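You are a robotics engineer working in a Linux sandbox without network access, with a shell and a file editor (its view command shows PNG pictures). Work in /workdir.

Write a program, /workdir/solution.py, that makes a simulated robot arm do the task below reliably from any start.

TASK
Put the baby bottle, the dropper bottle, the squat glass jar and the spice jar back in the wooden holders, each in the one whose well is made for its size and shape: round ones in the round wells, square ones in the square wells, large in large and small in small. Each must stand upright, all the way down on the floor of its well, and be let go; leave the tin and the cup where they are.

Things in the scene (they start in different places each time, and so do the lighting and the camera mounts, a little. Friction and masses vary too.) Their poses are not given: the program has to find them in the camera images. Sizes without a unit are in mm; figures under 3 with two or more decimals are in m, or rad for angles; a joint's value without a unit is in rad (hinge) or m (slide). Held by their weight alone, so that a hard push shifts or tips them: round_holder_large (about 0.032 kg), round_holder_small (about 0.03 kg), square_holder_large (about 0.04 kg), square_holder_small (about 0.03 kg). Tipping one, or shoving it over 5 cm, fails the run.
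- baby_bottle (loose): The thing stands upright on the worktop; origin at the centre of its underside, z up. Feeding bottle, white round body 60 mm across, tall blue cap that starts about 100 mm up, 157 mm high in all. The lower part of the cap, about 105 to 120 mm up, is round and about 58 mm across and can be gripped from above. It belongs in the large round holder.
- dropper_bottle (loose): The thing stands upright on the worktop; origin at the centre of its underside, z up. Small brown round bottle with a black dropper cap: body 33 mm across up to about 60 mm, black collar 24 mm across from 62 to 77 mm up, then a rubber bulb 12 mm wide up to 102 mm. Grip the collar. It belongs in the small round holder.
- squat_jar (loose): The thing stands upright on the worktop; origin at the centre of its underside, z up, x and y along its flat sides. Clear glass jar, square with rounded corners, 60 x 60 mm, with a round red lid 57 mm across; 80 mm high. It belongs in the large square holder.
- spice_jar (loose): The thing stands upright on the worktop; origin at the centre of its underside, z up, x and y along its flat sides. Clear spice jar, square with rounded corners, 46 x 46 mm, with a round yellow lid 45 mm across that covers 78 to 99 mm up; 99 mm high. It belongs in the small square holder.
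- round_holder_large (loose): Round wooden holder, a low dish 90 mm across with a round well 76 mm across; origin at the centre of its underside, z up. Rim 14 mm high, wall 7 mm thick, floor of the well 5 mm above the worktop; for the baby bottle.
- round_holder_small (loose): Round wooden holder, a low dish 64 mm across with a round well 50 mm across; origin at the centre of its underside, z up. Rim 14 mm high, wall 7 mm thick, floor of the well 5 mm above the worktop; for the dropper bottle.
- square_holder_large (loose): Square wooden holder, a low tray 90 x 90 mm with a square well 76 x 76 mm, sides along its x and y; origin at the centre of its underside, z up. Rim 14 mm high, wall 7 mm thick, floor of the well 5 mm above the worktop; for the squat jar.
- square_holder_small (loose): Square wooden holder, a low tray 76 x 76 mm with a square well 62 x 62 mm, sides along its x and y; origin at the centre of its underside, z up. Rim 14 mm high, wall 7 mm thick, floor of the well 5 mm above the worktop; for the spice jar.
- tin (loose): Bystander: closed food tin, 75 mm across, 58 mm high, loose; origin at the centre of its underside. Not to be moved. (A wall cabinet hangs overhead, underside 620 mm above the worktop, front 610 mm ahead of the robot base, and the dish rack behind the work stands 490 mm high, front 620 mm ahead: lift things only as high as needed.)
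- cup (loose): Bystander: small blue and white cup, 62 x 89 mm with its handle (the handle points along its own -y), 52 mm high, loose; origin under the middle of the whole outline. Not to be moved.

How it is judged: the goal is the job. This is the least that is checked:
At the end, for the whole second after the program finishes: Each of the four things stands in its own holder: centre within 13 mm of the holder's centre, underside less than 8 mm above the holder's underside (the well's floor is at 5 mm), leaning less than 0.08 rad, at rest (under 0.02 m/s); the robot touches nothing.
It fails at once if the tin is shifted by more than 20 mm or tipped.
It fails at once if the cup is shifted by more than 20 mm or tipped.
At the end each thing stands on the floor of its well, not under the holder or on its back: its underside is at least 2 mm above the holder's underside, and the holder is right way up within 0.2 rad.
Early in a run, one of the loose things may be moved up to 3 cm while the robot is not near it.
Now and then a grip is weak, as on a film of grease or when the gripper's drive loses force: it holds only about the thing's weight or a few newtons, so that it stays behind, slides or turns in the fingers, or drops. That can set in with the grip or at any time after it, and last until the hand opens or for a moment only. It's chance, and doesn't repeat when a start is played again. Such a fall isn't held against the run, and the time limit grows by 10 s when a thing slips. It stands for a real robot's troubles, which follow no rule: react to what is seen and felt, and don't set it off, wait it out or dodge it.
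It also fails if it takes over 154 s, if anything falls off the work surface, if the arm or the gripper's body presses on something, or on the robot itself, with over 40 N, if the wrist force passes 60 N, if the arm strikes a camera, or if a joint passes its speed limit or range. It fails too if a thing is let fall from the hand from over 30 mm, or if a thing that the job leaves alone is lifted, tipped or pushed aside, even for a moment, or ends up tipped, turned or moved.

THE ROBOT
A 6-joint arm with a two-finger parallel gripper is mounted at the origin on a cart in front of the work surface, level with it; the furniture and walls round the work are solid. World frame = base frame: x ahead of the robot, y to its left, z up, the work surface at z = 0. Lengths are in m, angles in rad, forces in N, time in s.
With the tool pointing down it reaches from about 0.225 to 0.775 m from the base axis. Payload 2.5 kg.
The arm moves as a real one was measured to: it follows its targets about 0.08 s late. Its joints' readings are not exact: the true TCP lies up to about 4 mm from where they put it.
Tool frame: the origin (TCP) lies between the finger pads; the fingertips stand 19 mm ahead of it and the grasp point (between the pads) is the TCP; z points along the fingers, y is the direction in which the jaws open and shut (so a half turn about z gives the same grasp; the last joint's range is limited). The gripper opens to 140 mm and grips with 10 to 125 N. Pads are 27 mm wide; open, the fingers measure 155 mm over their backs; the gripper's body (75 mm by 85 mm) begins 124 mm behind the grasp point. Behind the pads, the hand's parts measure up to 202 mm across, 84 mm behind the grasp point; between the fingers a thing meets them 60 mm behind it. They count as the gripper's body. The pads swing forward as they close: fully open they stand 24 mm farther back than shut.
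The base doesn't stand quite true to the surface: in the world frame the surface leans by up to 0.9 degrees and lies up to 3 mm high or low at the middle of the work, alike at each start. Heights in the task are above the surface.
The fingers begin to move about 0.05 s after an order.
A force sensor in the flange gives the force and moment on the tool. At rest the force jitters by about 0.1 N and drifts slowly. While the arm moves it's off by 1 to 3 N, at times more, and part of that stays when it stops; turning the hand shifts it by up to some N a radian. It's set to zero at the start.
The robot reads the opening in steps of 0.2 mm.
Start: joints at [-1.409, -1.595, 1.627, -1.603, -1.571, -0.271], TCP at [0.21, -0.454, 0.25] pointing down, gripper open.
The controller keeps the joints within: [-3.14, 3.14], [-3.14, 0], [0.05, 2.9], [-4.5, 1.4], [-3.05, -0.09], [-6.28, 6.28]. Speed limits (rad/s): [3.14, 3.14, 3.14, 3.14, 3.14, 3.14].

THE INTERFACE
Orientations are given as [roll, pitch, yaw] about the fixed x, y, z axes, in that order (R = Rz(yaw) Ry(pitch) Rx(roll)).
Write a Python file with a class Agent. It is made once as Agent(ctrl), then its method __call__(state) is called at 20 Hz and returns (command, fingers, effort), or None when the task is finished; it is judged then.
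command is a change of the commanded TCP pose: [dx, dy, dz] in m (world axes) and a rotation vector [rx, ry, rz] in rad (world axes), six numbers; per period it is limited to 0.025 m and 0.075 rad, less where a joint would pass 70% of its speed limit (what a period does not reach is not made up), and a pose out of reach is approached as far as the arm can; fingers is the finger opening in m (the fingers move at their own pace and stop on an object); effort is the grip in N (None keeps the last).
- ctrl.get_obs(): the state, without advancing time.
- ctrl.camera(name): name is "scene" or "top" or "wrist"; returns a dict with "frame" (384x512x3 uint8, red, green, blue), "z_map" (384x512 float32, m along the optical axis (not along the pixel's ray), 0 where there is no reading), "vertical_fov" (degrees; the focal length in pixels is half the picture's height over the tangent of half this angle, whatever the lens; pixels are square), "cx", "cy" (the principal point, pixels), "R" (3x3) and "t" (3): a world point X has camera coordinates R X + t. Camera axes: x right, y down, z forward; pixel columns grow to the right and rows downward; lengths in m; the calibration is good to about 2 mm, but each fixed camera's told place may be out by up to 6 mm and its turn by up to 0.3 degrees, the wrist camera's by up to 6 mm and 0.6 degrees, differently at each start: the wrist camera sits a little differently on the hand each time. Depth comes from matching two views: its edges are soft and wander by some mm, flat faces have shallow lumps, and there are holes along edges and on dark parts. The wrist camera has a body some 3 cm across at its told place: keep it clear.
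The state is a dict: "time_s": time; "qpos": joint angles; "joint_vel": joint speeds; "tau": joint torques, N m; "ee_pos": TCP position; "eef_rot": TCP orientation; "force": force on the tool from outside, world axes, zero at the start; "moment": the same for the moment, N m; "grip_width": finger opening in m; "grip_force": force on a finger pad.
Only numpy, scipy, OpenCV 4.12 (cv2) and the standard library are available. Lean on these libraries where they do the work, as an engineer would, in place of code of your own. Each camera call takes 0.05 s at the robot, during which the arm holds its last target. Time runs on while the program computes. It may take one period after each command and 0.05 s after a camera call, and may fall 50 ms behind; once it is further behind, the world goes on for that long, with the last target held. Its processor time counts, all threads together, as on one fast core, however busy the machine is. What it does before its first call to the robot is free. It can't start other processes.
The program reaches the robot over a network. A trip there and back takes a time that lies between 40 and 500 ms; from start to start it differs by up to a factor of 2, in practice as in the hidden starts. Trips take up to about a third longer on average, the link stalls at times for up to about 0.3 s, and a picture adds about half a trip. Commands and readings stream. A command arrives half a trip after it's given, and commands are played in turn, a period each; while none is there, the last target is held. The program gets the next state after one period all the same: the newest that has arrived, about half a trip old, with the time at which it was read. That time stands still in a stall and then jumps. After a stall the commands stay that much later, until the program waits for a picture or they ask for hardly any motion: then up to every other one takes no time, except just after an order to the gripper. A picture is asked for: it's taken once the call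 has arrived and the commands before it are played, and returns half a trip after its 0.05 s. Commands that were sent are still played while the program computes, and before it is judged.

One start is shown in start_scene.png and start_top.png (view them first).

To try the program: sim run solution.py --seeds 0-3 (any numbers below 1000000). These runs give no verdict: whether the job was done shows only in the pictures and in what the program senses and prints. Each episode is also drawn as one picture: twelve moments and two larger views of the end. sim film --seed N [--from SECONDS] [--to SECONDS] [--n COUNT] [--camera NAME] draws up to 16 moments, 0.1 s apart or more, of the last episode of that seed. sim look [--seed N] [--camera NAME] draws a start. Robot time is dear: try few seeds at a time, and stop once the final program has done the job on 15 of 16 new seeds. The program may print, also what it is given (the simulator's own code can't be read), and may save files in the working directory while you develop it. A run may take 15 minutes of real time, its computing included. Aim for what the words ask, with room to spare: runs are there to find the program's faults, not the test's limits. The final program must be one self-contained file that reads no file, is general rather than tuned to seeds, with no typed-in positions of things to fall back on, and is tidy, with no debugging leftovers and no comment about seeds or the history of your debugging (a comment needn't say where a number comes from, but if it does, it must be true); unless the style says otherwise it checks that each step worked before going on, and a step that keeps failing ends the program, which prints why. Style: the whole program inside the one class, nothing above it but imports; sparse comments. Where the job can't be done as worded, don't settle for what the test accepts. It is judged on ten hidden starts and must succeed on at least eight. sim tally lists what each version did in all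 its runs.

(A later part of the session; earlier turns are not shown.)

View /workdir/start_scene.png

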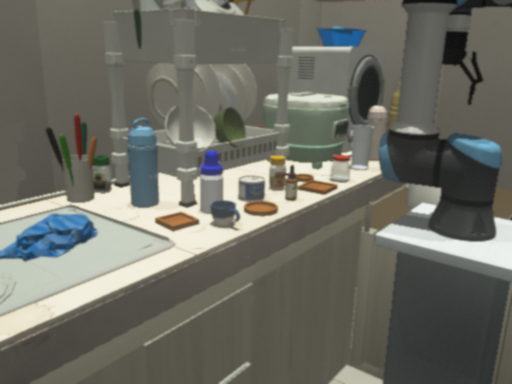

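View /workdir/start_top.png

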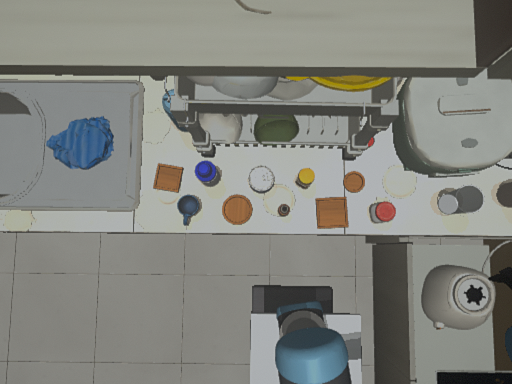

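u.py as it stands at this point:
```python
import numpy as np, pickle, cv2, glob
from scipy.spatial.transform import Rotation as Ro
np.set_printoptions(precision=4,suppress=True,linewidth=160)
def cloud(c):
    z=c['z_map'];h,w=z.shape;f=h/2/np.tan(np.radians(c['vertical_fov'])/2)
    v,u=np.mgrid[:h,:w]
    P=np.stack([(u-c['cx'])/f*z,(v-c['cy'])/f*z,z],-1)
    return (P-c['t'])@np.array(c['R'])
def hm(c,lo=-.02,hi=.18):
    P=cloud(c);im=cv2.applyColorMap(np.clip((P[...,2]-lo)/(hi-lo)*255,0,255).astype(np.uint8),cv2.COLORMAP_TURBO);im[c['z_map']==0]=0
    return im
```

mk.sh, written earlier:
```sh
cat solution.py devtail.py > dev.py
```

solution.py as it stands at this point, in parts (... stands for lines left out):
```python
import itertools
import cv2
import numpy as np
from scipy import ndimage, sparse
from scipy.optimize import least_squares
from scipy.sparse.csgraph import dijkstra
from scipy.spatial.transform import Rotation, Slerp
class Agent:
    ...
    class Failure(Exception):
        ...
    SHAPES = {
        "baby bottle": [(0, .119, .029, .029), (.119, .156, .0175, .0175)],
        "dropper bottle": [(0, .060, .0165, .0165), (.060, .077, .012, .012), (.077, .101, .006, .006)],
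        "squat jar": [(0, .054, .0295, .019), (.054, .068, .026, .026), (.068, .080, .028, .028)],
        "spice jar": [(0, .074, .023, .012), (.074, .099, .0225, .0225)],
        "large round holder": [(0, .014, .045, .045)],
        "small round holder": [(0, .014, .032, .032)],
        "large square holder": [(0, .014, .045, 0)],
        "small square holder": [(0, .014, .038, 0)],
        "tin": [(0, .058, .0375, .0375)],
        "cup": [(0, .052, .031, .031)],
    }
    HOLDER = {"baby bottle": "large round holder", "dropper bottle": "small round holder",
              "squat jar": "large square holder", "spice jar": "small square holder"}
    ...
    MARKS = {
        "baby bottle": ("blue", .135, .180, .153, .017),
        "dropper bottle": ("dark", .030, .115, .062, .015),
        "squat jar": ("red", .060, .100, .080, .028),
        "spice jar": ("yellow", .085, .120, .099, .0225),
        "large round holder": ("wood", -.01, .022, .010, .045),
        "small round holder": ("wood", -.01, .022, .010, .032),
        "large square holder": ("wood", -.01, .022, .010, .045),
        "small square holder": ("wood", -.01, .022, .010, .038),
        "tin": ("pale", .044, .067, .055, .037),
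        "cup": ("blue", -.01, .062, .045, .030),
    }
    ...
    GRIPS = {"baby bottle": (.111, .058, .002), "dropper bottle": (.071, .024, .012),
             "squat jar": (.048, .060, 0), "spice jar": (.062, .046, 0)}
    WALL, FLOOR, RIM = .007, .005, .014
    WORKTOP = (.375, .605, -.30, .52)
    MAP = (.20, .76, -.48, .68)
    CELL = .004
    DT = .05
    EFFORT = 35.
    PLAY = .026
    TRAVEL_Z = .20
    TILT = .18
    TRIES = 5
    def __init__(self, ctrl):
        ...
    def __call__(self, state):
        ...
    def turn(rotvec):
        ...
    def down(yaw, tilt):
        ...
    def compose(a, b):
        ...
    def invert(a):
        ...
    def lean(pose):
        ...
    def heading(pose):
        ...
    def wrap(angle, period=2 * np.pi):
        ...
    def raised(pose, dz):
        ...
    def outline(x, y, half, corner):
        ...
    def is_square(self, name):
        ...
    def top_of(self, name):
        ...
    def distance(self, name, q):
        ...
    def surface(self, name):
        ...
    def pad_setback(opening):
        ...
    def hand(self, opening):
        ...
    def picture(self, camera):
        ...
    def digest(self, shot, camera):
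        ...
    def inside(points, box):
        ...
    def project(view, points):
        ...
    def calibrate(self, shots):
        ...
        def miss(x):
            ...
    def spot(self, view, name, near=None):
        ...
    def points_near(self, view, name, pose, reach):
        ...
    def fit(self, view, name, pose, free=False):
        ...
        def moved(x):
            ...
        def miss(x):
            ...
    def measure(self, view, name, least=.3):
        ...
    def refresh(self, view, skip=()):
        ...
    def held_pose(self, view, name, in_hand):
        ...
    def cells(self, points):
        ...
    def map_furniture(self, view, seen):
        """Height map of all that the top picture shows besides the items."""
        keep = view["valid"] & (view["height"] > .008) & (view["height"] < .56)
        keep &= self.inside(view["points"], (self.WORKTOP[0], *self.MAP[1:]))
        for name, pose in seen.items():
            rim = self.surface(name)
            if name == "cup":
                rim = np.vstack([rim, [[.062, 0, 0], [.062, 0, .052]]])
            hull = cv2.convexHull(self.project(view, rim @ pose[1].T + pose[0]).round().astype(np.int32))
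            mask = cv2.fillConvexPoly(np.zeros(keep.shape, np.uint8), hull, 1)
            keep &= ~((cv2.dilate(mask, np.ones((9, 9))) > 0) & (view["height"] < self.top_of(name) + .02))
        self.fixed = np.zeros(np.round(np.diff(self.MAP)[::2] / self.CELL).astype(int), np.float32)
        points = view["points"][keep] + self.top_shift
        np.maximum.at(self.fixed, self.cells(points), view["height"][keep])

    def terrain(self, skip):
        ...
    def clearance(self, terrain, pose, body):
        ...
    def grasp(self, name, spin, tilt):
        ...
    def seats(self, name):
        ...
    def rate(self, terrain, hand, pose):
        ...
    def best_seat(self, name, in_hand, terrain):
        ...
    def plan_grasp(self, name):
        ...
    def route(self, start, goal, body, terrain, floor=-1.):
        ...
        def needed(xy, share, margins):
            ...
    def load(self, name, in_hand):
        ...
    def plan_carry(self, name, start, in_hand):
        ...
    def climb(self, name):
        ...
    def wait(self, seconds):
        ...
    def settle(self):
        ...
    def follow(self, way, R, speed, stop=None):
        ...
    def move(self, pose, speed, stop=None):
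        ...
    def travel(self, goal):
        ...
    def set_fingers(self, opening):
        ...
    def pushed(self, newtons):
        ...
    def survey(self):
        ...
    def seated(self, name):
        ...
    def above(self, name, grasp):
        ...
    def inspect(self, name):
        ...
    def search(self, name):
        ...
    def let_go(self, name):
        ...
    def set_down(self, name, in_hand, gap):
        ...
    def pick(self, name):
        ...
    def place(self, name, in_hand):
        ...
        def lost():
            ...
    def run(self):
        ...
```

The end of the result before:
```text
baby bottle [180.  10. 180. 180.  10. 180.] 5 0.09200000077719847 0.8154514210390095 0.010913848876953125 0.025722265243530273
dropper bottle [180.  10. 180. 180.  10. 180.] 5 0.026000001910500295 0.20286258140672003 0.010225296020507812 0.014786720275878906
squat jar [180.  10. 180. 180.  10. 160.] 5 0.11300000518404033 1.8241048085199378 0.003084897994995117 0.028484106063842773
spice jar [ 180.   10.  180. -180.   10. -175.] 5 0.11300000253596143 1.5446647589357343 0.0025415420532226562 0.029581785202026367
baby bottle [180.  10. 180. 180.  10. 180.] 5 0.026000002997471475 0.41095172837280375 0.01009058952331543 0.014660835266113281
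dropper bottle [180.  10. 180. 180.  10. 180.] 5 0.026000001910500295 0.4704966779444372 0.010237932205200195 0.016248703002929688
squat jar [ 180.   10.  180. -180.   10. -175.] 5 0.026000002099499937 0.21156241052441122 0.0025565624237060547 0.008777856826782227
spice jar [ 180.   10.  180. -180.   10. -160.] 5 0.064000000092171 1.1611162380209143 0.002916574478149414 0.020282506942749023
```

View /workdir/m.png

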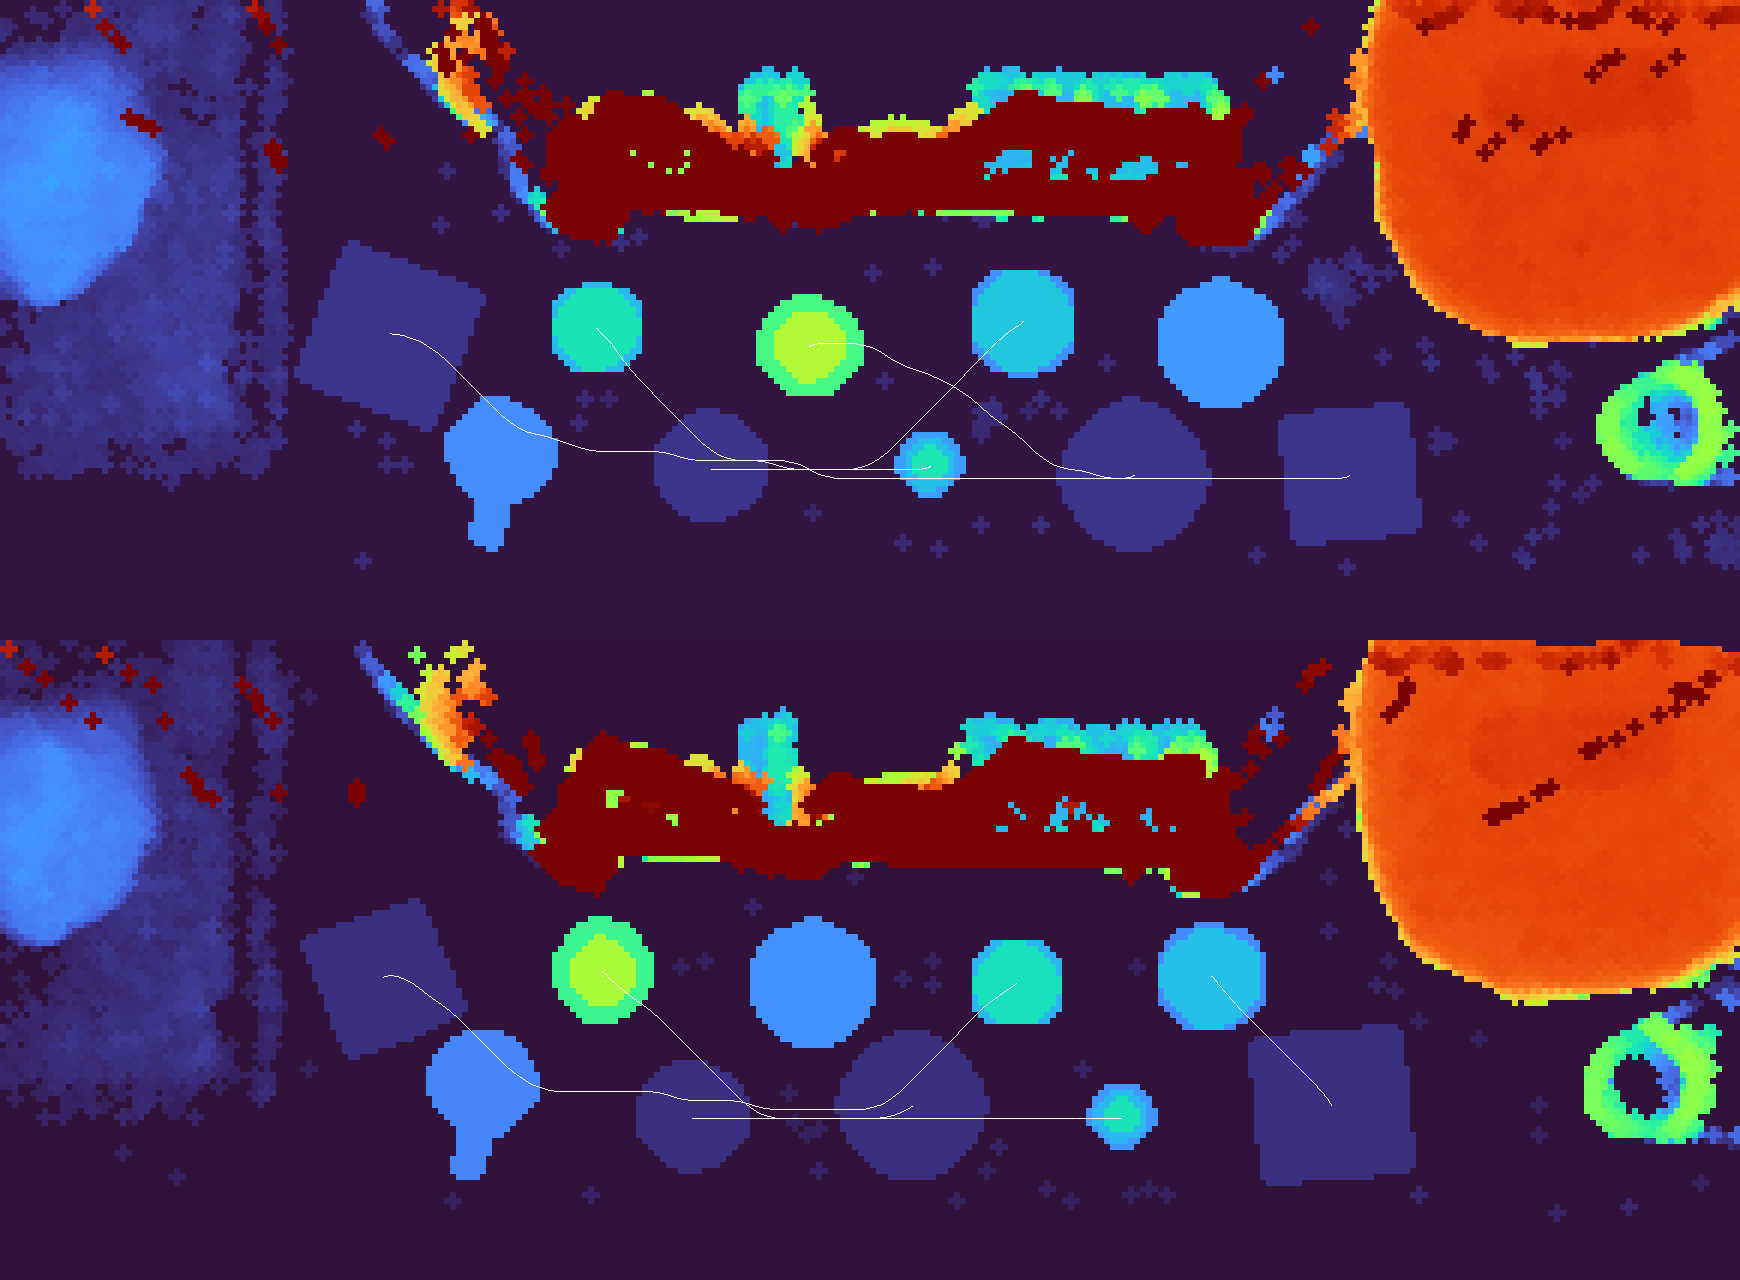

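```bash
cd /workdir; sed -i 's/(view\["height"\] > .008) & (view\["height"\] < .56)/(view["height"] > .012) \& (view["height"] < .56)/' solution.py; sh mk.sh; time sim run dev.py --seeds 3-4
```

```text
seed 3: ran (53.09 s, 1.94 s of it while the program computed)
  peaks (forces smoothed over 0.04 s; joint_speed as a share of its limit): {'wrist_N': 13.4, 'joint_speed': 0.54}
  printed:
    7.3 measure baby bottle True [-18.1   6.2  -2.9]
    12.4   held dropper bottle [-0.6  0.6 -0.5] lean 0.006 dyaw -0 w 21.2 F 32
    12.4   carry len 0.15 rise 26 from [0.45 0.06] to [0.45 0.21]
    14.3   held dropper bottle [-0.6 -0.2 -0.1] lean 0.010 dyaw 0 w 21.2 F 32
    21.6   held baby bottle [-0.8 -0.4 -0.4] lean 0.005 dyaw 0 w 55.0 F 35
    21.6   carry len 0.24 rise 27 from [0.51 0.14] to [ 0.44 -0.07]
    23.9   held baby bottle [ 0.3 -0.6 -0. ] lean 0.007 dyaw 0 w 55.0 F 35
    32.5   held spice jar [-0.9  1.2 -0. ] lean 0.018 dyaw 1 w 44.4 F 35
    32.5   carry len 0.57 rise 94 from [0.54 0.29] to [ 0.44 -0.21]
    36.9   held spice jar [-0.1 -1.   0. ] lean 0.011 dyaw -1 w 44.4 F 35
    44.5   held squat jar [-0.5  0.2 -0.2] lean 0.004 dyaw 1 w 56.4 F 37
    44.5   carry len 0.43 rise 63 from [0.55 0.  ] to [0.54 0.42]
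    48.1   held squat jar [ 0.5 -0.  -0.1] lean 0.010 dyaw -0 w 56.4 F 37
    All four things stand in their holders.
    baby bottle [0.7 0.1 5.1] lean 0.000 
    dropper bottle [ 1.  -0.2  4.4] lean 0.000 
    squat jar [-0.9  0.3  6.4] lean 0.000 yaw -2
    spice jar [0.5 0.8 6.8] lean 0.000 yaw 0
    d/r_2264647.pkl
seed 4: ran (49.88 s, 1.94 s of it while the program computed)
  peaks (forces smoothed over 0.04 s; joint_speed as a share of its limit): {'wrist_N': 11.86, 'joint_speed': 0.54}
  printed:
    11.8   held baby bottle [-0.8 -0.8 -0.1] lean 0.009 dyaw 0 w 55.0 F 35
    11.8   carry len 0.23 rise 27 from [0.55 0.28] to [0.45 0.09]
    14.0   held baby bottle [ 0.2 -0.1  0.1] lean 0.003 dyaw 0 w 55.0 F 35
    21.9   held squat jar [-0.6  0.1  0. ] lean 0.009 dyaw -0 w 56.4 F 36
    21.9   carry len 0.12 rise 26 from [ 0.54 -0.13] to [ 0.46 -0.21]
    23.6   held squat jar [ 0.2 -0.3  0. ] lean 0.004 dyaw -0 w 56.4 F 36
    30.5   held dropper bottle [-0.8 -0.3  0. ] lean 0.013 dyaw 0 w 22.3 F 30
    30.5   carry len 0.33 rise 74 from [ 0.45 -0.07] to [0.45 0.22]
    33.5   held dropper bottle [-0.5  0.2  0.1] lean 0.005 dyaw -0 w 22.3 F 30
    41.7   held spice jar [-0.1  0.1  0.3] lean 0.009 dyaw -1 w 44.4 F 35
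    41.7   carry len 0.43 rise 68 from [ 0.54 -0.  ] to [0.54 0.42]
    45.2   held spice jar [ 0.2 -0.1 -0. ] lean 0.004 dyaw -0 w 44.4 F 35
    All four things stand in their holders.
    baby bottle [1.1 0.1 5.7] lean 0.000 
    dropper bottle [0.5 0.3 4.7] lean 0.000 
    squat jar [-0.  -0.2  6.9] lean 0.000 yaw 0
    spice jar [ 0.3 -0.3  6.8] lean 0.000 yaw 0
    d/r_2264644.pkl
seed 3 drawn, picture: /workdir/pics/film_6_3.png
seed 4 drawn, picture: /workdir/pics/film_6_4.png
2 run

real	1m16.478s
user	0m0.034s
sys	0m0.000s
```

View /workdir/pics/film_6_3.png

```bash
cd /workdir; cat > v.py <<'E'
from u import *
import sys
d=pickle.load(open(sys.argv[1],'rb'));t0,t1=float(sys.argv[2]),float(sys.argv[3])
S=[s for s in d['shots'] if t0<=s[0]<=t1 and (s[1]=='wrist' or len(sys.argv)>4)][:16]
ims=[]
for s in S:
    im=s[2]['frame'][...,::-1].copy();cv2.putText(im,'%.1f'%s[0],(5,20),0,.7,(0,0,255),2);ims.append(im)
while len(ims)%4: ims.append(ims[0]*0)
cv2.imwrite('m.png',np.vstack([np.hstack(ims[k:k+4]) for k in range(0,len(ims),4)]))
E
cat > l.py <<'E'
from u import *
import sys
d=pickle.load(open(sys.argv[1],'rb'));t0,t1=float(sys.argv[2]),float(sys.argv[3]);k=int(sys.argv[4]) if len(sys.argv)>4 else 1
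for st,tg,o in d['log'][::k]:
    if t0<=st['time_s']<=t1: print('%.2f'%st['time_s'],(st['ee_pos']*1e3).round(1),'%.1f'%(tg[0][2]*1e3),st['force'].round(1),st['moment'].round(2),'w %.1f F %.1f o %.0f'%(st['grip_width']*1e3,st['grip_force'],o*1e3))
E
python3 v.py d/r_2264647.pkl 8 60; python3 l.py d/r_2264647.pkl 48 52
```

View /workdir/m.png

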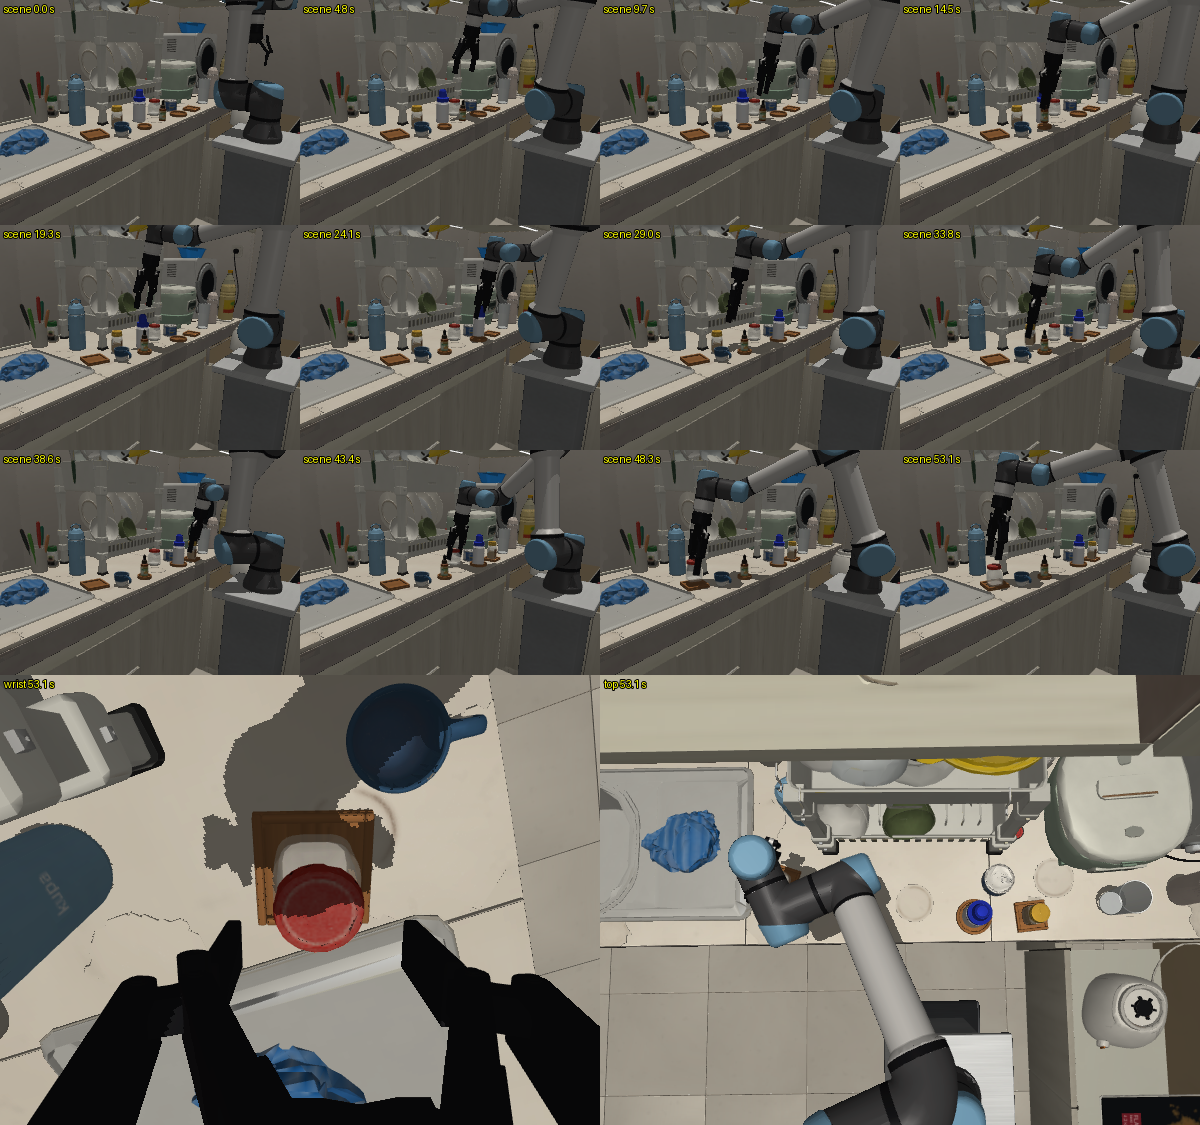

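```text
48.01 [537.8 424.4  67.6] 68.1 [ 0.4 -1.2 -3.5] [-0.49  0.15  0.01] w 56.4 F 36.6 o 0
48.07 [537.8 424.4  67.7] 68.1 [ 0.5 -1.5 -3.4] [-0.52  0.16  0.02] w 56.4 F 36.6 o 0
48.12 [537.9 424.4  67.7] 67.4 [ 0.5 -1.5 -3.6] [-0.53  0.14  0.  ] w 56.4 F 36.6 o 0
48.42 [537.9 424.4  67.8] 66.6 [ 0.4 -1.7 -3.5] [-0.53  0.14  0.  ] w 56.4 F 36.6 o 0
48.47 [537.9 424.4  67.8] 65.7 [ 0.5 -1.3 -3.2] [-0.51  0.15  0.01] w 56.4 F 36.6 o 0
48.52 [537.8 424.3  67.7] 65.6 [ 0.6 -1.2 -3.1] [-0.51  0.11  0.01] w 56.4 F 36.5 o 0
48.57 [537.4 424.2  67.2] 65.6 [ 0.3 -1.2 -3.2] [-0.51  0.13  0.  ] w 56.4 F 36.5 o 0
48.62 [536.7 424.   66.4] 65.6 [ 0.1 -1.5 -2.9] [-0.52  0.14  0.01] w 56.4 F 36.5 o 0
48.67 [535.9 423.8  65.6] 65.6 [-0.1 -1.7 -3.4] [-0.55  0.2   0.02] w 56.4 F 36.5 o 0
48.71 [535.6 423.7  65.3] 65.6 [-0.3 -1.4 -3. ] [-0.55  0.18  0.  ] w 56.4 F 36.5 o 0
48.77 [535.5 423.7  65.2] 64.9 [ 0.1 -1.6 -3. ] [-0.53  0.16  0.01] w 56.4 F 36.5 o 0
48.82 [535.5 423.7  65.2] 63.6 [ 0.3 -1.3 -3. ] [-0.53  0.14  0.01] w 56.4 F 36.5 o 0
48.87 [535.5 423.7  65.2] 61.6 [ 0.4 -1.4 -3. ] [-0.53  0.16  0.01] w 56.4 F 36.5 o 0
48.92 [535.5 423.7  65.1] 59.6 [ 0.  -1.1 -2.6] [-0.51  0.14  0.01] w 56.4 F 36.5 o 0
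48.97 [535.6 423.8  64.6] 57.6 [ 0.2 -1.4 -2.5] [-0.52  0.15  0.01] w 56.4 F 36.6 o 0
49.02 [535.6 423.8  63.5] 55.6 [ 0.8 -1.7 -3. ] [-0.5   0.14  0.  ] w 56.4 F 36.6 o 0
49.06 [535.6 423.8  62. ] 53.6 [ 0.8 -1.1 -3.1] [-0.52  0.14  0.01] w 56.4 F 36.6 o 0
49.12 [535.6 423.8  59.7] 51.6 [ 0.3 -1.7 -3.7] [-0.53  0.15  0.01] w 56.4 F 36.6 o 0
49.17 [535.5 423.7  57.7] 50.2 [ 1.1 -1.6 -3.4] [-0.53  0.15  0.02] w 56.4 F 36.6 o 0
49.22 [535.5 423.7  55.7] 49.6 [ 0.5 -2.1 -3.3] [-0.54  0.15  0.01] w 56.4 F 36.6 o 0
49.27 [535.5 423.7  53.7] 49.6 [ 0.7 -1.6 -2.2] [-0.53  0.16  0.01] w 56.4 F 36.6 o 0
49.32 [535.5 423.7  51.8] 49.6 [ 0.2 -1.9 -2.5] [-0.55  0.15  0.01] w 56.4 F 36.6 o 0
49.37 [535.4 423.7  50.3] 49.6 [ 0.1 -1.2 -2.8] [-0.54  0.17  0.  ] w 56.4 F 36.6 o 0
49.42 [535.4 423.7  49.4] 49.6 [ 0.8 -1.4 -2.7] [-0.55  0.17  0.01] w 56.4 F 36.6 o 0
49.47 [535.4 423.7  49.2] 49.6 [ 0.9 -1.3 -2.2] [-0.54  0.15  0.01] w 56.4 F 36.6 o 0
49.52 [535.5 423.7  49.1] 49.6 [ 0.8 -1.4 -2.4] [-0.53  0.16  0.01] w 56.4 F 36.6 o 0
49.56 [535.5 423.7  49.2] 49.3 [ 0.7 -1.6 -2.4] [-0.54  0.15  0.01] w 56.4 F 36.6 o 0
49.62 [535.5 423.7  49.2] 49.0 [ 0.9 -1.5 -2.4] [-0.53  0.15  0.01] w 56.4 F 36.6 o 0
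49.67 [535.5 423.7  49.2] 48.7 [ 0.7 -1.7 -2.5] [-0.54  0.15  0.01] w 56.4 F 36.6 o 0
49.71 [535.5 423.7  49.2] 48.4 [ 1.  -1.4 -2.3] [-0.53  0.14  0.02] w 56.4 F 36.6 o 0
49.77 [535.5 423.7  49. ] 48.1 [ 0.9 -1.6 -2.2] [-0.53  0.16  0.  ] w 56.4 F 36.6 o 0
49.82 [535.5 423.7  48.7] 47.8 [ 0.8 -1.6 -2.3] [-0.54  0.15  0.01] w 56.4 F 36.6 o 0
49.87 [535.5 423.7  48.4] 47.5 [ 0.6 -1.8 -2.6] [-0.53  0.15  0.01] w 56.4 F 36.6 o 0
49.92 [535.6 423.8  48.2] 47.5 [-0.  -2.2  1.9] [-0.49  0.43  0.04] w 56.4 F 36.9 o 86
49.97 [535.7 423.9  48.2] 47.5 [-0.4 -2.   3.8] [-0.46  0.57  0.05] w 56.4 F 37.0 o 86
50.02 [535.8 424.   48.1] 47.5 [-0.7 -2.5  6.4] [-0.44  0.76  0.07] w 56.4 F 37.1 o 86
50.07 [535.9 424.   48.1] 47.5 [ 1.1 -2.1  1.3] [-0.46  0.09 -0.  ] w 57.3 F 17.4 o 86
50.11 [535.8 423.9  47.7] 47.5 [ 0.1 -1.9 -0.2] [-0.38  0.11  0.02] w 66.2 F 0.0 o 86
50.17 [535.7 423.9  47.5] 47.5 [ 0.6 -1.7  0.1] [-0.37  0.11  0.  ] w 80.7 F 0.0 o 86
50.21 [535.7 423.9  47.5] 47.5 [ 0.4 -1.6 -0.1] [-0.36  0.1   0.01] w 85.8 F 0.0 o 86
50.26 [535.7 423.9  47.5] 47.5 [ 0.7 -1.8 -0.2] [-0.37  0.1   0.01] w 86.0 F 0.0 o 86
50.32 [535.7 423.9  47.5] 47.5 [ 0.5 -1.6 -0.1] [-0.37  0.09  0.02] w 86.0 F 0.0 o 86
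50.37 [535.7 423.9  47.5] 49.0 [ 0.5 -1.3 -0.2] [-0.36  0.09  0.01] w 86.0 F 0.0 o 86
50.42 [535.7 423.9  47.5] 52.0 [ 0.5 -1.5  0. ] [-0.37  0.1   0.01] w 86.0 F 0.0 o 86
50.47 [535.7 423.9  47.5] 56.5 [ 0.6 -1.2 -0.1] [-0.37  0.1   0.01] w 86.0 F 0.0 o 86
50.52 [535.7 423.8  47.6] 62.5 [ 0.5 -1.6 -1. ] [-0.39  0.1   0.01] w 86.0 F 0.0 o 86
50.57 [535.6 423.8  48.5] 70.0 [ 0.1 -1.4 -0.7] [-0.39  0.1   0.01] w 86.0 F 0.0 o 86
50.62 [535.5 423.8  50.9] 77.5 [ 0.6 -1.5 -0.7] [-0.4   0.1   0.01] w 86.0 F 0.0 o 86
50.67 [535.5 423.8  54.7] 85.0 [ 0.2 -0.7 -1.8] [-0.38  0.1   0.  ] w 86.0 F 0.0 o 86
50.72 [535.5 423.7  60.1] 92.5 [-0.3 -1.7 -1.8] [-0.39  0.12  0.  ] w 86.0 F 0.0 o 86
50.77 [535.6 423.8  66.9] 100.0 [ 0.6 -1.3 -1.1] [-0.36  0.09  0.01] w 86.0 F 0.0 o 86
50.82 [535.7 423.8  74.3] 107.5 [ 0.5 -0.8 -0.8] [-0.36  0.1   0.01] w 86.0 F 0.0 o 86
50.87 [535.7 423.9  81.9] 114.5 [-0.2 -1.7 -1.3] [-0.36  0.09  0.01] w 86.0 F 0.0 o 86
50.92 [535.8 423.9  89.4] 120.0 [-0.1 -1.1 -0.6] [-0.37  0.1   0.01] w 86.0 F 0.0 o 86
50.97 [535.8 423.9  97. ] 124.1 [ 0.9 -0.8 -0.4] [-0.36  0.1   0.01] w 86.0 F 0.0 o 86
51.02 [535.8 423.9 104.4] 126.6 [ 0.4 -0.9 -0.2] [-0.36  0.1   0.01] w 86.0 F 0.0 o 86
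51.07 [535.8 423.9 111.6] 127.6 [ 0.8 -1.5  1.3] [-0.33  0.08  0.01] w 86.0 F 0.0 o 86
51.12 [535.9 423.9 117.7] 127.6 [-0.3 -1.8  0.8] [-0.35  0.09  0.01] w 86.0 F 0.0 o 86
51.17 [535.9 424.  122.4] 127.6 [-0.2 -1.3  0.5] [-0.34  0.09  0.01] w 86.0 F 0.0 o 86
51.22 [535.9 424.  125.5] 127.6 [ 0.1 -1.7 -0.5] [-0.34  0.1   0.  ] w 86.0 F 0.0 o 86
51.27 [535.9 424.  127.2] 127.6 [ 0.6 -1.3 -0.5] [-0.35  0.09  0.01] w 86.0 F 0.0 o 86
51.31 [535.9 423.9 127.7] 127.6 [ 0.7 -1.3 -0.9] [-0.35  0.09  0.  ] w 86.0 F 0.0 o 86
```

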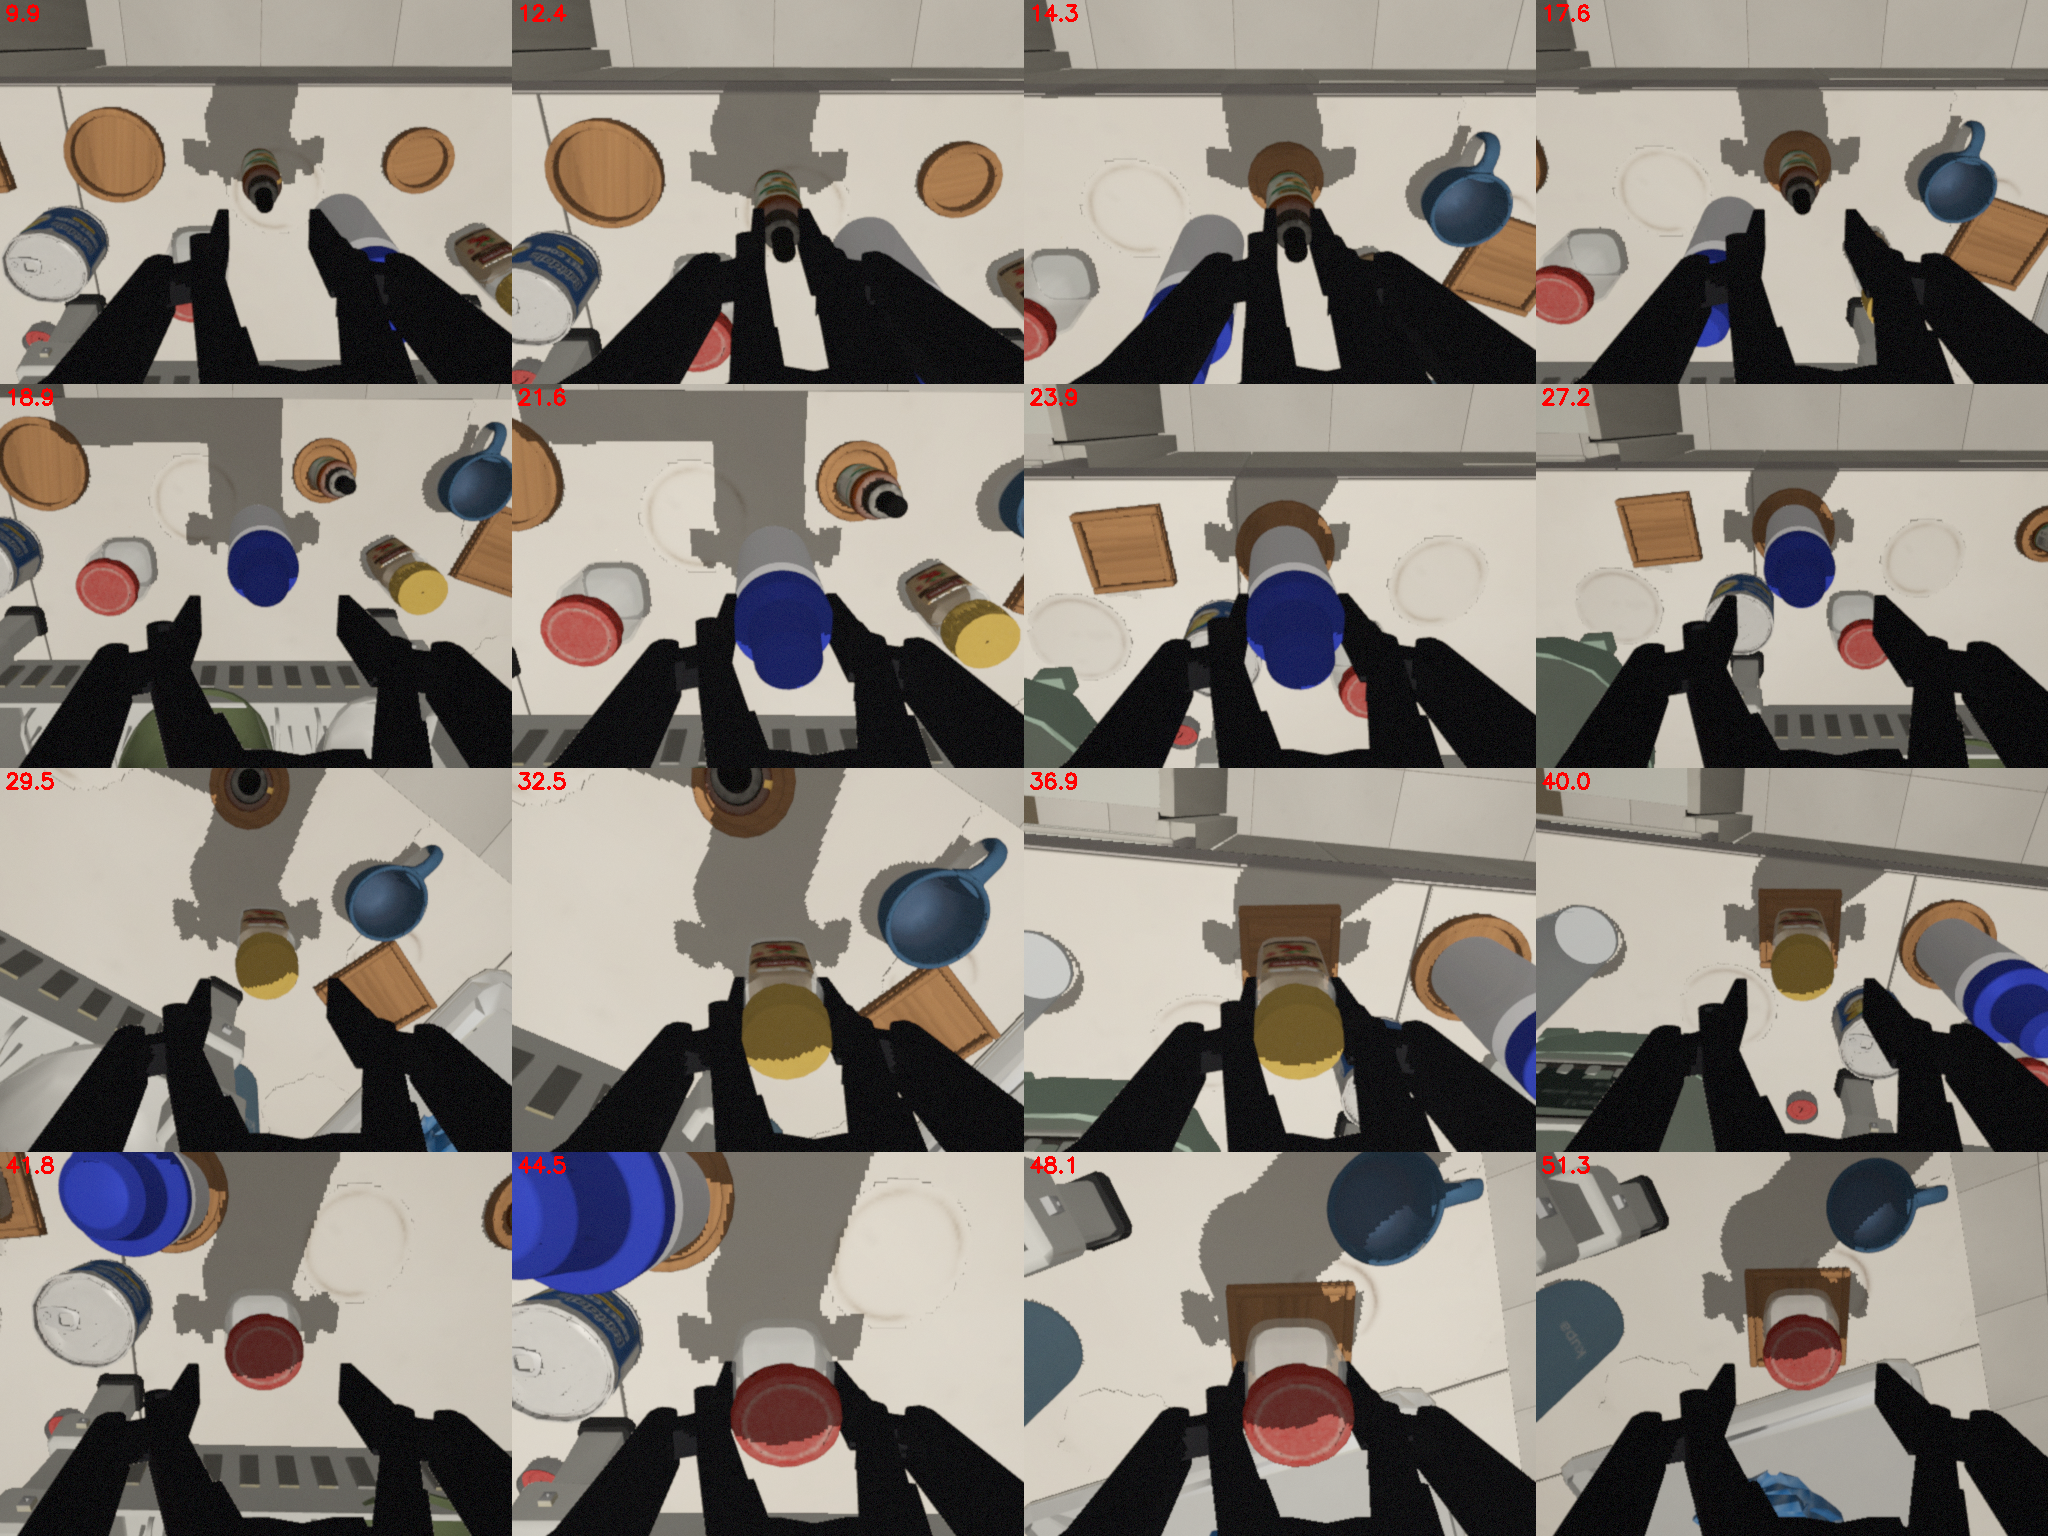

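```bash
cd /workdir; cat > a5.py <<'E'
from u import *
import solution,sys
d=pickle.load(open('d/r_2264647.pkl','rb'));A=solution.Agent(None);A.__dict__.update(d['vars'])
for s in d['shots'][2:6]:
    v=A.digest(s[2],'wrist')
    for n in A.HOLDER.values():
        p,R=A.poses[n];q=(v['points']-p)@R;_,_,h,c=A.SHAPES[n][0];o=A.outline(q[...,0],q[...,1],h,c);ok=v['valid']&(v['height']<.02)
        if (ok&(o<0)).sum()>2000: print(n,[round(1e3*np.median(v['height'][ok&(o>a)&(o<b)]),1) for a,b in((-.05,-.012),(-.005,-.002),(.005,.01))])
E
python3 a5.py; time sim run dev.py --seeds 10-17 | grep -v "^seed.*drawn"
```

```text
large round holder [np.float64(4.9), np.float64(13.6), np.float64(-0.0)]
small square holder [np.float64(7.0), np.float64(13.9), np.float64(-0.0)]
large round holder [np.float64(5.1), np.float64(13.8), np.float64(-0.0)]
small round holder [np.float64(5.1), np.float64(13.4), np.float64(0.1)]
small square holder [np.float64(6.9), np.float64(13.7), np.float64(0.0)]
large round holder [np.float64(5.1), np.float64(13.2), np.float64(0.1)]
small round holder [np.float64(5.0), np.float64(13.7), np.float64(-0.1)]
large square holder [np.float64(6.8), np.float64(13.4), np.float64(0.3)]
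small round holder [np.float64(5.0), np.float64(13.6), np.float64(-0.1)]
large square holder [np.float64(6.7), np.float64(13.4), np.float64(0.2)]
seed 10: ran (48.75 s, 2.08 s of it while the program computed)
  peaks (forces smoothed over 0.04 s; joint_speed as a share of its limit): {'wrist_N': 9.67, 'joint_speed': 0.54}
  printed:
    12.2   held spice jar [-0.4  0.1  0.1] lean 0.008 dyaw 0 w 44.4 F 35
    12.2   carry len 0.26 rise 25 from [0.54 0.14] to [0.43 0.36]
    14.6   held spice jar [-1.   0.6  0.1] lean 0.018 dyaw -0 w 44.4 F 35
    21.6   held dropper bottle [-0.3  0.3 -0.2] lean 0.005 dyaw -0 w 21.6 F 29
    21.6   carry len 0.14 rise 26 from [0.44 0.08] to [0.45 0.21]
    23.2   held dropper bottle [-0.2  0.5  0.3] lean 0.007 dyaw -0 w 21.6 F 29
    31.1   held baby bottle [-0.8 -0.4 -0.2] lean 0.007 dyaw 0 w 55.4 F 35
    31.1   carry len 0.11 rise 26 from [ 0.53 -0.13] to [ 0.45 -0.08]
    32.5   held baby bottle [ 0.  -0.3  0.1] lean 0.003 dyaw 0 w 55.4 F 35
    39.8   held squat jar [-0.4 -0.1 -0.2] lean 0.006 dyaw -1 w 56.4 F 36
    39.8   carry len 0.55 rise 62 from [ 0.45 -0.22] to [0.55 0.28]
    44.0   held squat jar [-0.2  0.3 -0.1] lean 0.009 dyaw -0 w 56.4 F 36
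    All four things stand in their holders.
    baby bottle [0.6 0.6 5.6] lean 0.000 
    dropper bottle [0.7 0.7 4.6] lean 0.000 
    squat jar [0.4 0.5 6.8] lean 0.000 yaw -1
    spice jar [0.3 0.6 6.9] lean 0.000 yaw 0
    d/r_2265831.pkl
seed 11: ran (50.24 s, 2.14 s of it while the program computed)
  peaks (forces smoothed over 0.04 s; joint_speed as a share of its limit): {'wrist_N': 10.96, 'joint_speed': 0.54}
  printed:
    7.2 measure baby bottle True [ 14.8 -19.9  -0.6]
    12.4   held squat jar [-0.6 -0.3  0.2] lean 0.008 dyaw 2 w 56.4 F 37
    12.4   carry len 0.13 rise 25 from [0.46 0.07] to [0.45 0.2 ]
    14.2   held squat jar [-0.2  0.1  0. ] lean 0.007 dyaw -1 w 56.4 F 37
    21.5   held baby bottle [-0.7 -1.1  0. ] lean 0.012 dyaw 0 w 54.7 F 35
    21.5   carry len 0.14 rise 26 from [0.54 0.27] to [0.55 0.13]
    23.2   held baby bottle [ 0.2 -0.   0. ] lean 0.001 dyaw -0 w 54.7 F 35
    31.1   held spice jar [-0.5  0.4  0.3] lean 0.009 dyaw 0 w 44.4 F 35
    31.1   carry len 0.15 rise 26 from [ 0.44 -0.06] to [ 0.44 -0.21]
    32.9   held spice jar [-0.4  0.4  0. ] lean 0.011 dyaw -0 w 44.4 F 35
    41.3   held dropper bottle [-0.4 -0.4  0.1] lean 0.012 dyaw 0 w 23.0 F 30
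    41.3   carry len 0.46 rise 101 from [0.54 0.41] to [0.54 0.  ]
    45.2   held dropper bottle [0.1 0.6 0.1] lean 0.013 dyaw -0 w 23.0 F 30
    All four things stand in their holders.
    baby bottle [1.  1.3 5.9] lean 0.000 
    dropper bottle [ 0.5 -1.   4.8] lean 0.000 
    squat jar [0.2 0.5 7.1] lean 0.000 yaw -1
    spice jar [ 0.2 -2.   7.4] lean 0.000 yaw -1
    d/r_2265864.pkl
seed 12: ran (46.88 s, 1.99 s of it while the program computed)
  peaks (forces smoothed over 0.04 s; joint_speed as a share of its limit): {'wrist_N': 11.62, 'joint_speed': 0.54}
  printed:
    7.5 measure small round holder True [19.1  3.4 -3. ]
    12.2   held spice jar [-0.6  1.6 -0. ] lean 0.018 dyaw -3 w 44.4 F 35
    12.2   carry len 0.16 rise 26 from [0.54 0.27] to [0.53 0.43]
    14.0   held spice jar [-0.  0. -0.] lean 0.001 dyaw 0 w 44.4 F 35
    20.8   held dropper bottle [-0.9  0.6 -0.2] lean 0.010 dyaw -0 w 21.2 F 31
    20.8   carry len 0.25 rise 27 from [0.45 0.36] to [0.56 0.14]
    23.2   held dropper bottle [ 0.6 -0.4  0.1] lean 0.007 dyaw 0 w 21.2 F 31
    30.7   held baby bottle [-1.1 -0.9 -0.2] lean 0.011 dyaw 0 w 55.4 F 35
    30.7   carry len 0.10 rise 27 from [0.45 0.08] to [0.53 0.01]
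    32.3   held baby bottle [ 0.  -0.3 -0. ] lean 0.002 dyaw 0 w 55.4 F 35
    40.3   held squat jar [-0.8 -0.1 -0.2] lean 0.008 dyaw -0 w 56.4 F 37
    40.3   carry len 0.11 rise 27 from [ 0.54 -0.13] to [ 0.45 -0.07]
    42.0   held squat jar [-0.  -0.3  0. ] lean 0.002 dyaw 1 w 56.4 F 37
    All four things stand in their holders.
    baby bottle [1.  0.8 5.1] lean 0.000 
    dropper bottle [0.4 0.1 4.8] lean 0.000 
    squat jar [ 0.4 -0.1  6.7] lean 0.000 yaw 1
    spice jar [0.4 0.7 6.6] lean 0.000 yaw 3
    d/r_2265804.pkl
seed 13: ran (1.87 s, 0.28 s of it while the program computed)
  peaks (forces smoothed over 0.04 s; joint_speed as a share of its limit): {'wrist_N': 0.03, 'joint_speed': 0.0}
  printed:
    Stopped: the cup is not to be seen
    d/r_2265204.pkl
seed 14: ran (50.2 s, 2.25 s of it while the program computed)
  peaks (forces smoothed over 0.04 s; joint_speed as a share of its limit): {'wrist_N': 10.65, 'joint_speed': 0.54}
  printed:
    7.0 measure dropper bottle True [  8.8  -4.4 -14.2]
    7.0 measure spice jar True [  1.3 -14.1 -10.7]
    7.0 MOVED spice jar [-16.  10.   0.] top
    11.1   held dropper bottle [-1.  -0.3 -0.2] lean 0.009 dyaw 0 w 21.4 F 30
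    11.1   carry len 0.16 rise 27 from [0.55 0.28] to [0.53 0.13]
    12.8   held dropper bottle [-0.1 -0.1 -0.1] lean 0.002 dyaw 0 w 21.4 F 30
    20.4   held squat jar [-0.2 -0.8 -0.2] lean 0.007 dyaw 0 w 56.4 F 36
    20.4   carry len 0.13 rise 41 from [ 0.54 -0.01] to [ 0.54 -0.13]
    22.2   held squat jar [-0.4  0.4 -0. ] lean 0.016 dyaw 0 w 56.4 F 36
    29.4   held baby bottle [-0.9 -0.6 -0.3] lean 0.007 dyaw 0 w 55.4 F 35
    29.4   carry len 0.30 rise 75 from [ 0.45 -0.07] to [0.45 0.21]
    32.1   held baby bottle [-0.4  0.1  0. ] lean 0.004 dyaw 0 w 55.4 F 35
    37.8 measure spice jar True [ 1.2 -5.3  0.4]
    40.6   held spice jar [0.  0.4 0.1] lean 0.010 dyaw -0 w 44.4 F 35
    40.6   carry len 0.66 rise 115 from [ 0.44 -0.21] to [0.55 0.41]
    45.7   held spice jar [-0.4  0.4 -0.1] lean 0.010 dyaw 0 w 44.4 F 35
    All four things stand in their holders.
    baby bottle [0.9 0.8 5.2] lean 0.000 
    dropper bottle [0.9 1.2 4.6] lean 0.000 
    squat jar [ 0.1 -0.3  6.6] lean 0.000 yaw -1
    spice jar [-0.1 -1.2  6.7] lean 0.000 yaw -2
    d/r_2265891.pkl
seed 15: ran (50.48 s, 2.13 s of it while the program computed)
  peaks (forces smoothed over 0.04 s; joint_speed as a share of its limit): {'wrist_N': 12.82, 'joint_speed': 0.54}
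  printed:
    7.2 measure dropper bottle True [-10.7 -28.   -0.5]
    13.2   held spice jar [ 1.5 -1.2  0.6] lean 0.013 dyaw -2 w 44.4 F 35
    13.2   carry len 0.54 rise 71 from [0.53 0.27] to [ 0.45 -0.2 ]
    17.5   held spice jar [1.5 1.  0.1] lean 0.028 dyaw 1 w 44.4 F 35
    24.8   held dropper bottle [-0.5  0.1 -0.3] lean 0.005 dyaw -0 w 20.9 F 33
    24.8   carry len 0.11 rise 28 from [ 0.43 -0.1 ] to [ 0.53 -0.13]
    26.2   held dropper bottle [-0.4  0.7  0.2] lean 0.017 dyaw -0 w 20.9 F 33
    33.6   held squat jar [-0.8 -0.3 -0.6] lean 0.008 dyaw -1 w 56.4 F 37
    33.6   carry len 0.14 rise 27 from [0.54 0.01] to [0.54 0.15]
    35.3   held squat jar [-0.1  0.2  0. ] lean 0.006 dyaw -0 w 56.4 F 37
    43.1   held baby bottle [-0.7 -2.  -0.8] lean 0.025 dyaw 0 w 54.5 F 35
    43.1   carry len 0.26 rise 72 from [0.45 0.34] to [0.45 0.08]
    45.7   held baby bottle [ 0.7  0.1 -0. ] lean 0.006 dyaw -0 w 54.5 F 35
    All four things stand in their holders.
    baby bottle [0.3 1.3 4.8] lean 0.000 
    dropper bottle [ 1.3 -0.2  4.3] lean 0.000 
    squat jar [ 0.4 -0.9  6.4] lean 0.000 yaw -1
    spice jar [ 0.1 -0.5  6.4] lean 0.000 yaw 1
    d/r_2266544.pkl
seed 16: ran (57.91 s, 2.39 s of it while the program computed)
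  peaks (forces smoothed over 0.04 s; joint_speed as a share of its limit): {'wrist_N': 12.73, 'joint_speed': 0.54}
  printed:
    7.4 measure large round holder True [ 2.8 33.6 -2.1]
    11.7   held dropper bottle [-0.8 -0.2 -0.7] lean 0.011 dyaw -0 w 20.9 F 34
    11.7   carry len 0.27 rise 29 from [0.45 0.34] to [0.44 0.08]
    14.2   held dropper bottle [ 0.2  0.1 -0. ] lean 0.003 dyaw -0 w 20.9 F 34
    22.2   held spice jar [-0.7  0.4 -0.3] lean 0.010 dyaw -1 w 44.4 F 35
    22.2   carry len 0.14 rise 26 from [0.54 0.14] to [0.54 0.29]
    24.1   held spice jar [-0.9  0.4 -2.3] lean 0.015 dyaw -0 w 44.2 F 39
    31.8   held baby bottle [-2.2  2.8 -4.1] lean 0.027 dyaw -0 w 54.7 F 41
    The baby bottle slid in the fingers as it was lifted.
    34.0 measure baby bottle True [-0.7  3.1  0.1]
    36.9 measure dropper bottle False [0. 0. 0.]
    36.9 MOVED dropper bottle [-12. -22.   0.] wrist
    40.1   held squat jar [-0.7 -0.5 -0.6] lean 0.011 dyaw -0 w 56.4 F 36
    40.1 MOVED dropper bottle [14. 22.  0.] top
    40.1   carry len 0.11 rise 27 from [ 0.45 -0.08] to [ 0.53 -0.  ]
    41.8   held squat jar [ 0.  0. -0.] lean 0.002 dyaw -0 w 56.4 F 36
    50.4   held baby bottle [-0.6 -0.6 -0.7] lean 0.005 dyaw 0 w 55.2 F 35
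    50.4   carry len 0.23 rise 28 from [0.54 0.43] to [0.44 0.24]
    52.7   held baby bottle [-0.1  0.6  0.1] lean 0.005 dyaw -0 w 55.2 F 35
    All four things stand in their holders.
    baby bottle [1.8 1.2 4.6] lean 0.000 
    dropper bottle [2.7 0.3 4.2] lean 0.000 
    squat jar [-0.1 -0.1  6.4] lean 0.000 yaw -3
    spice jar [ 1.4 -0.9  6.4] lean 0.000 yaw 1
    d/r_2266682.pkl
seed 17: ran (1.82 s, 0.18 s of it while the program computed)
  peaks (forces smoothed over 0.04 s; joint_speed as a share of its limit): {'wrist_N': 0.03, 'joint_speed': 0.0}
  printed:
    Stopped: the cup is not to be seen
    d/r_2265911.pkl
8 run

real	2m43.563s
user	0m0.032s
sys	0m0.005s
```

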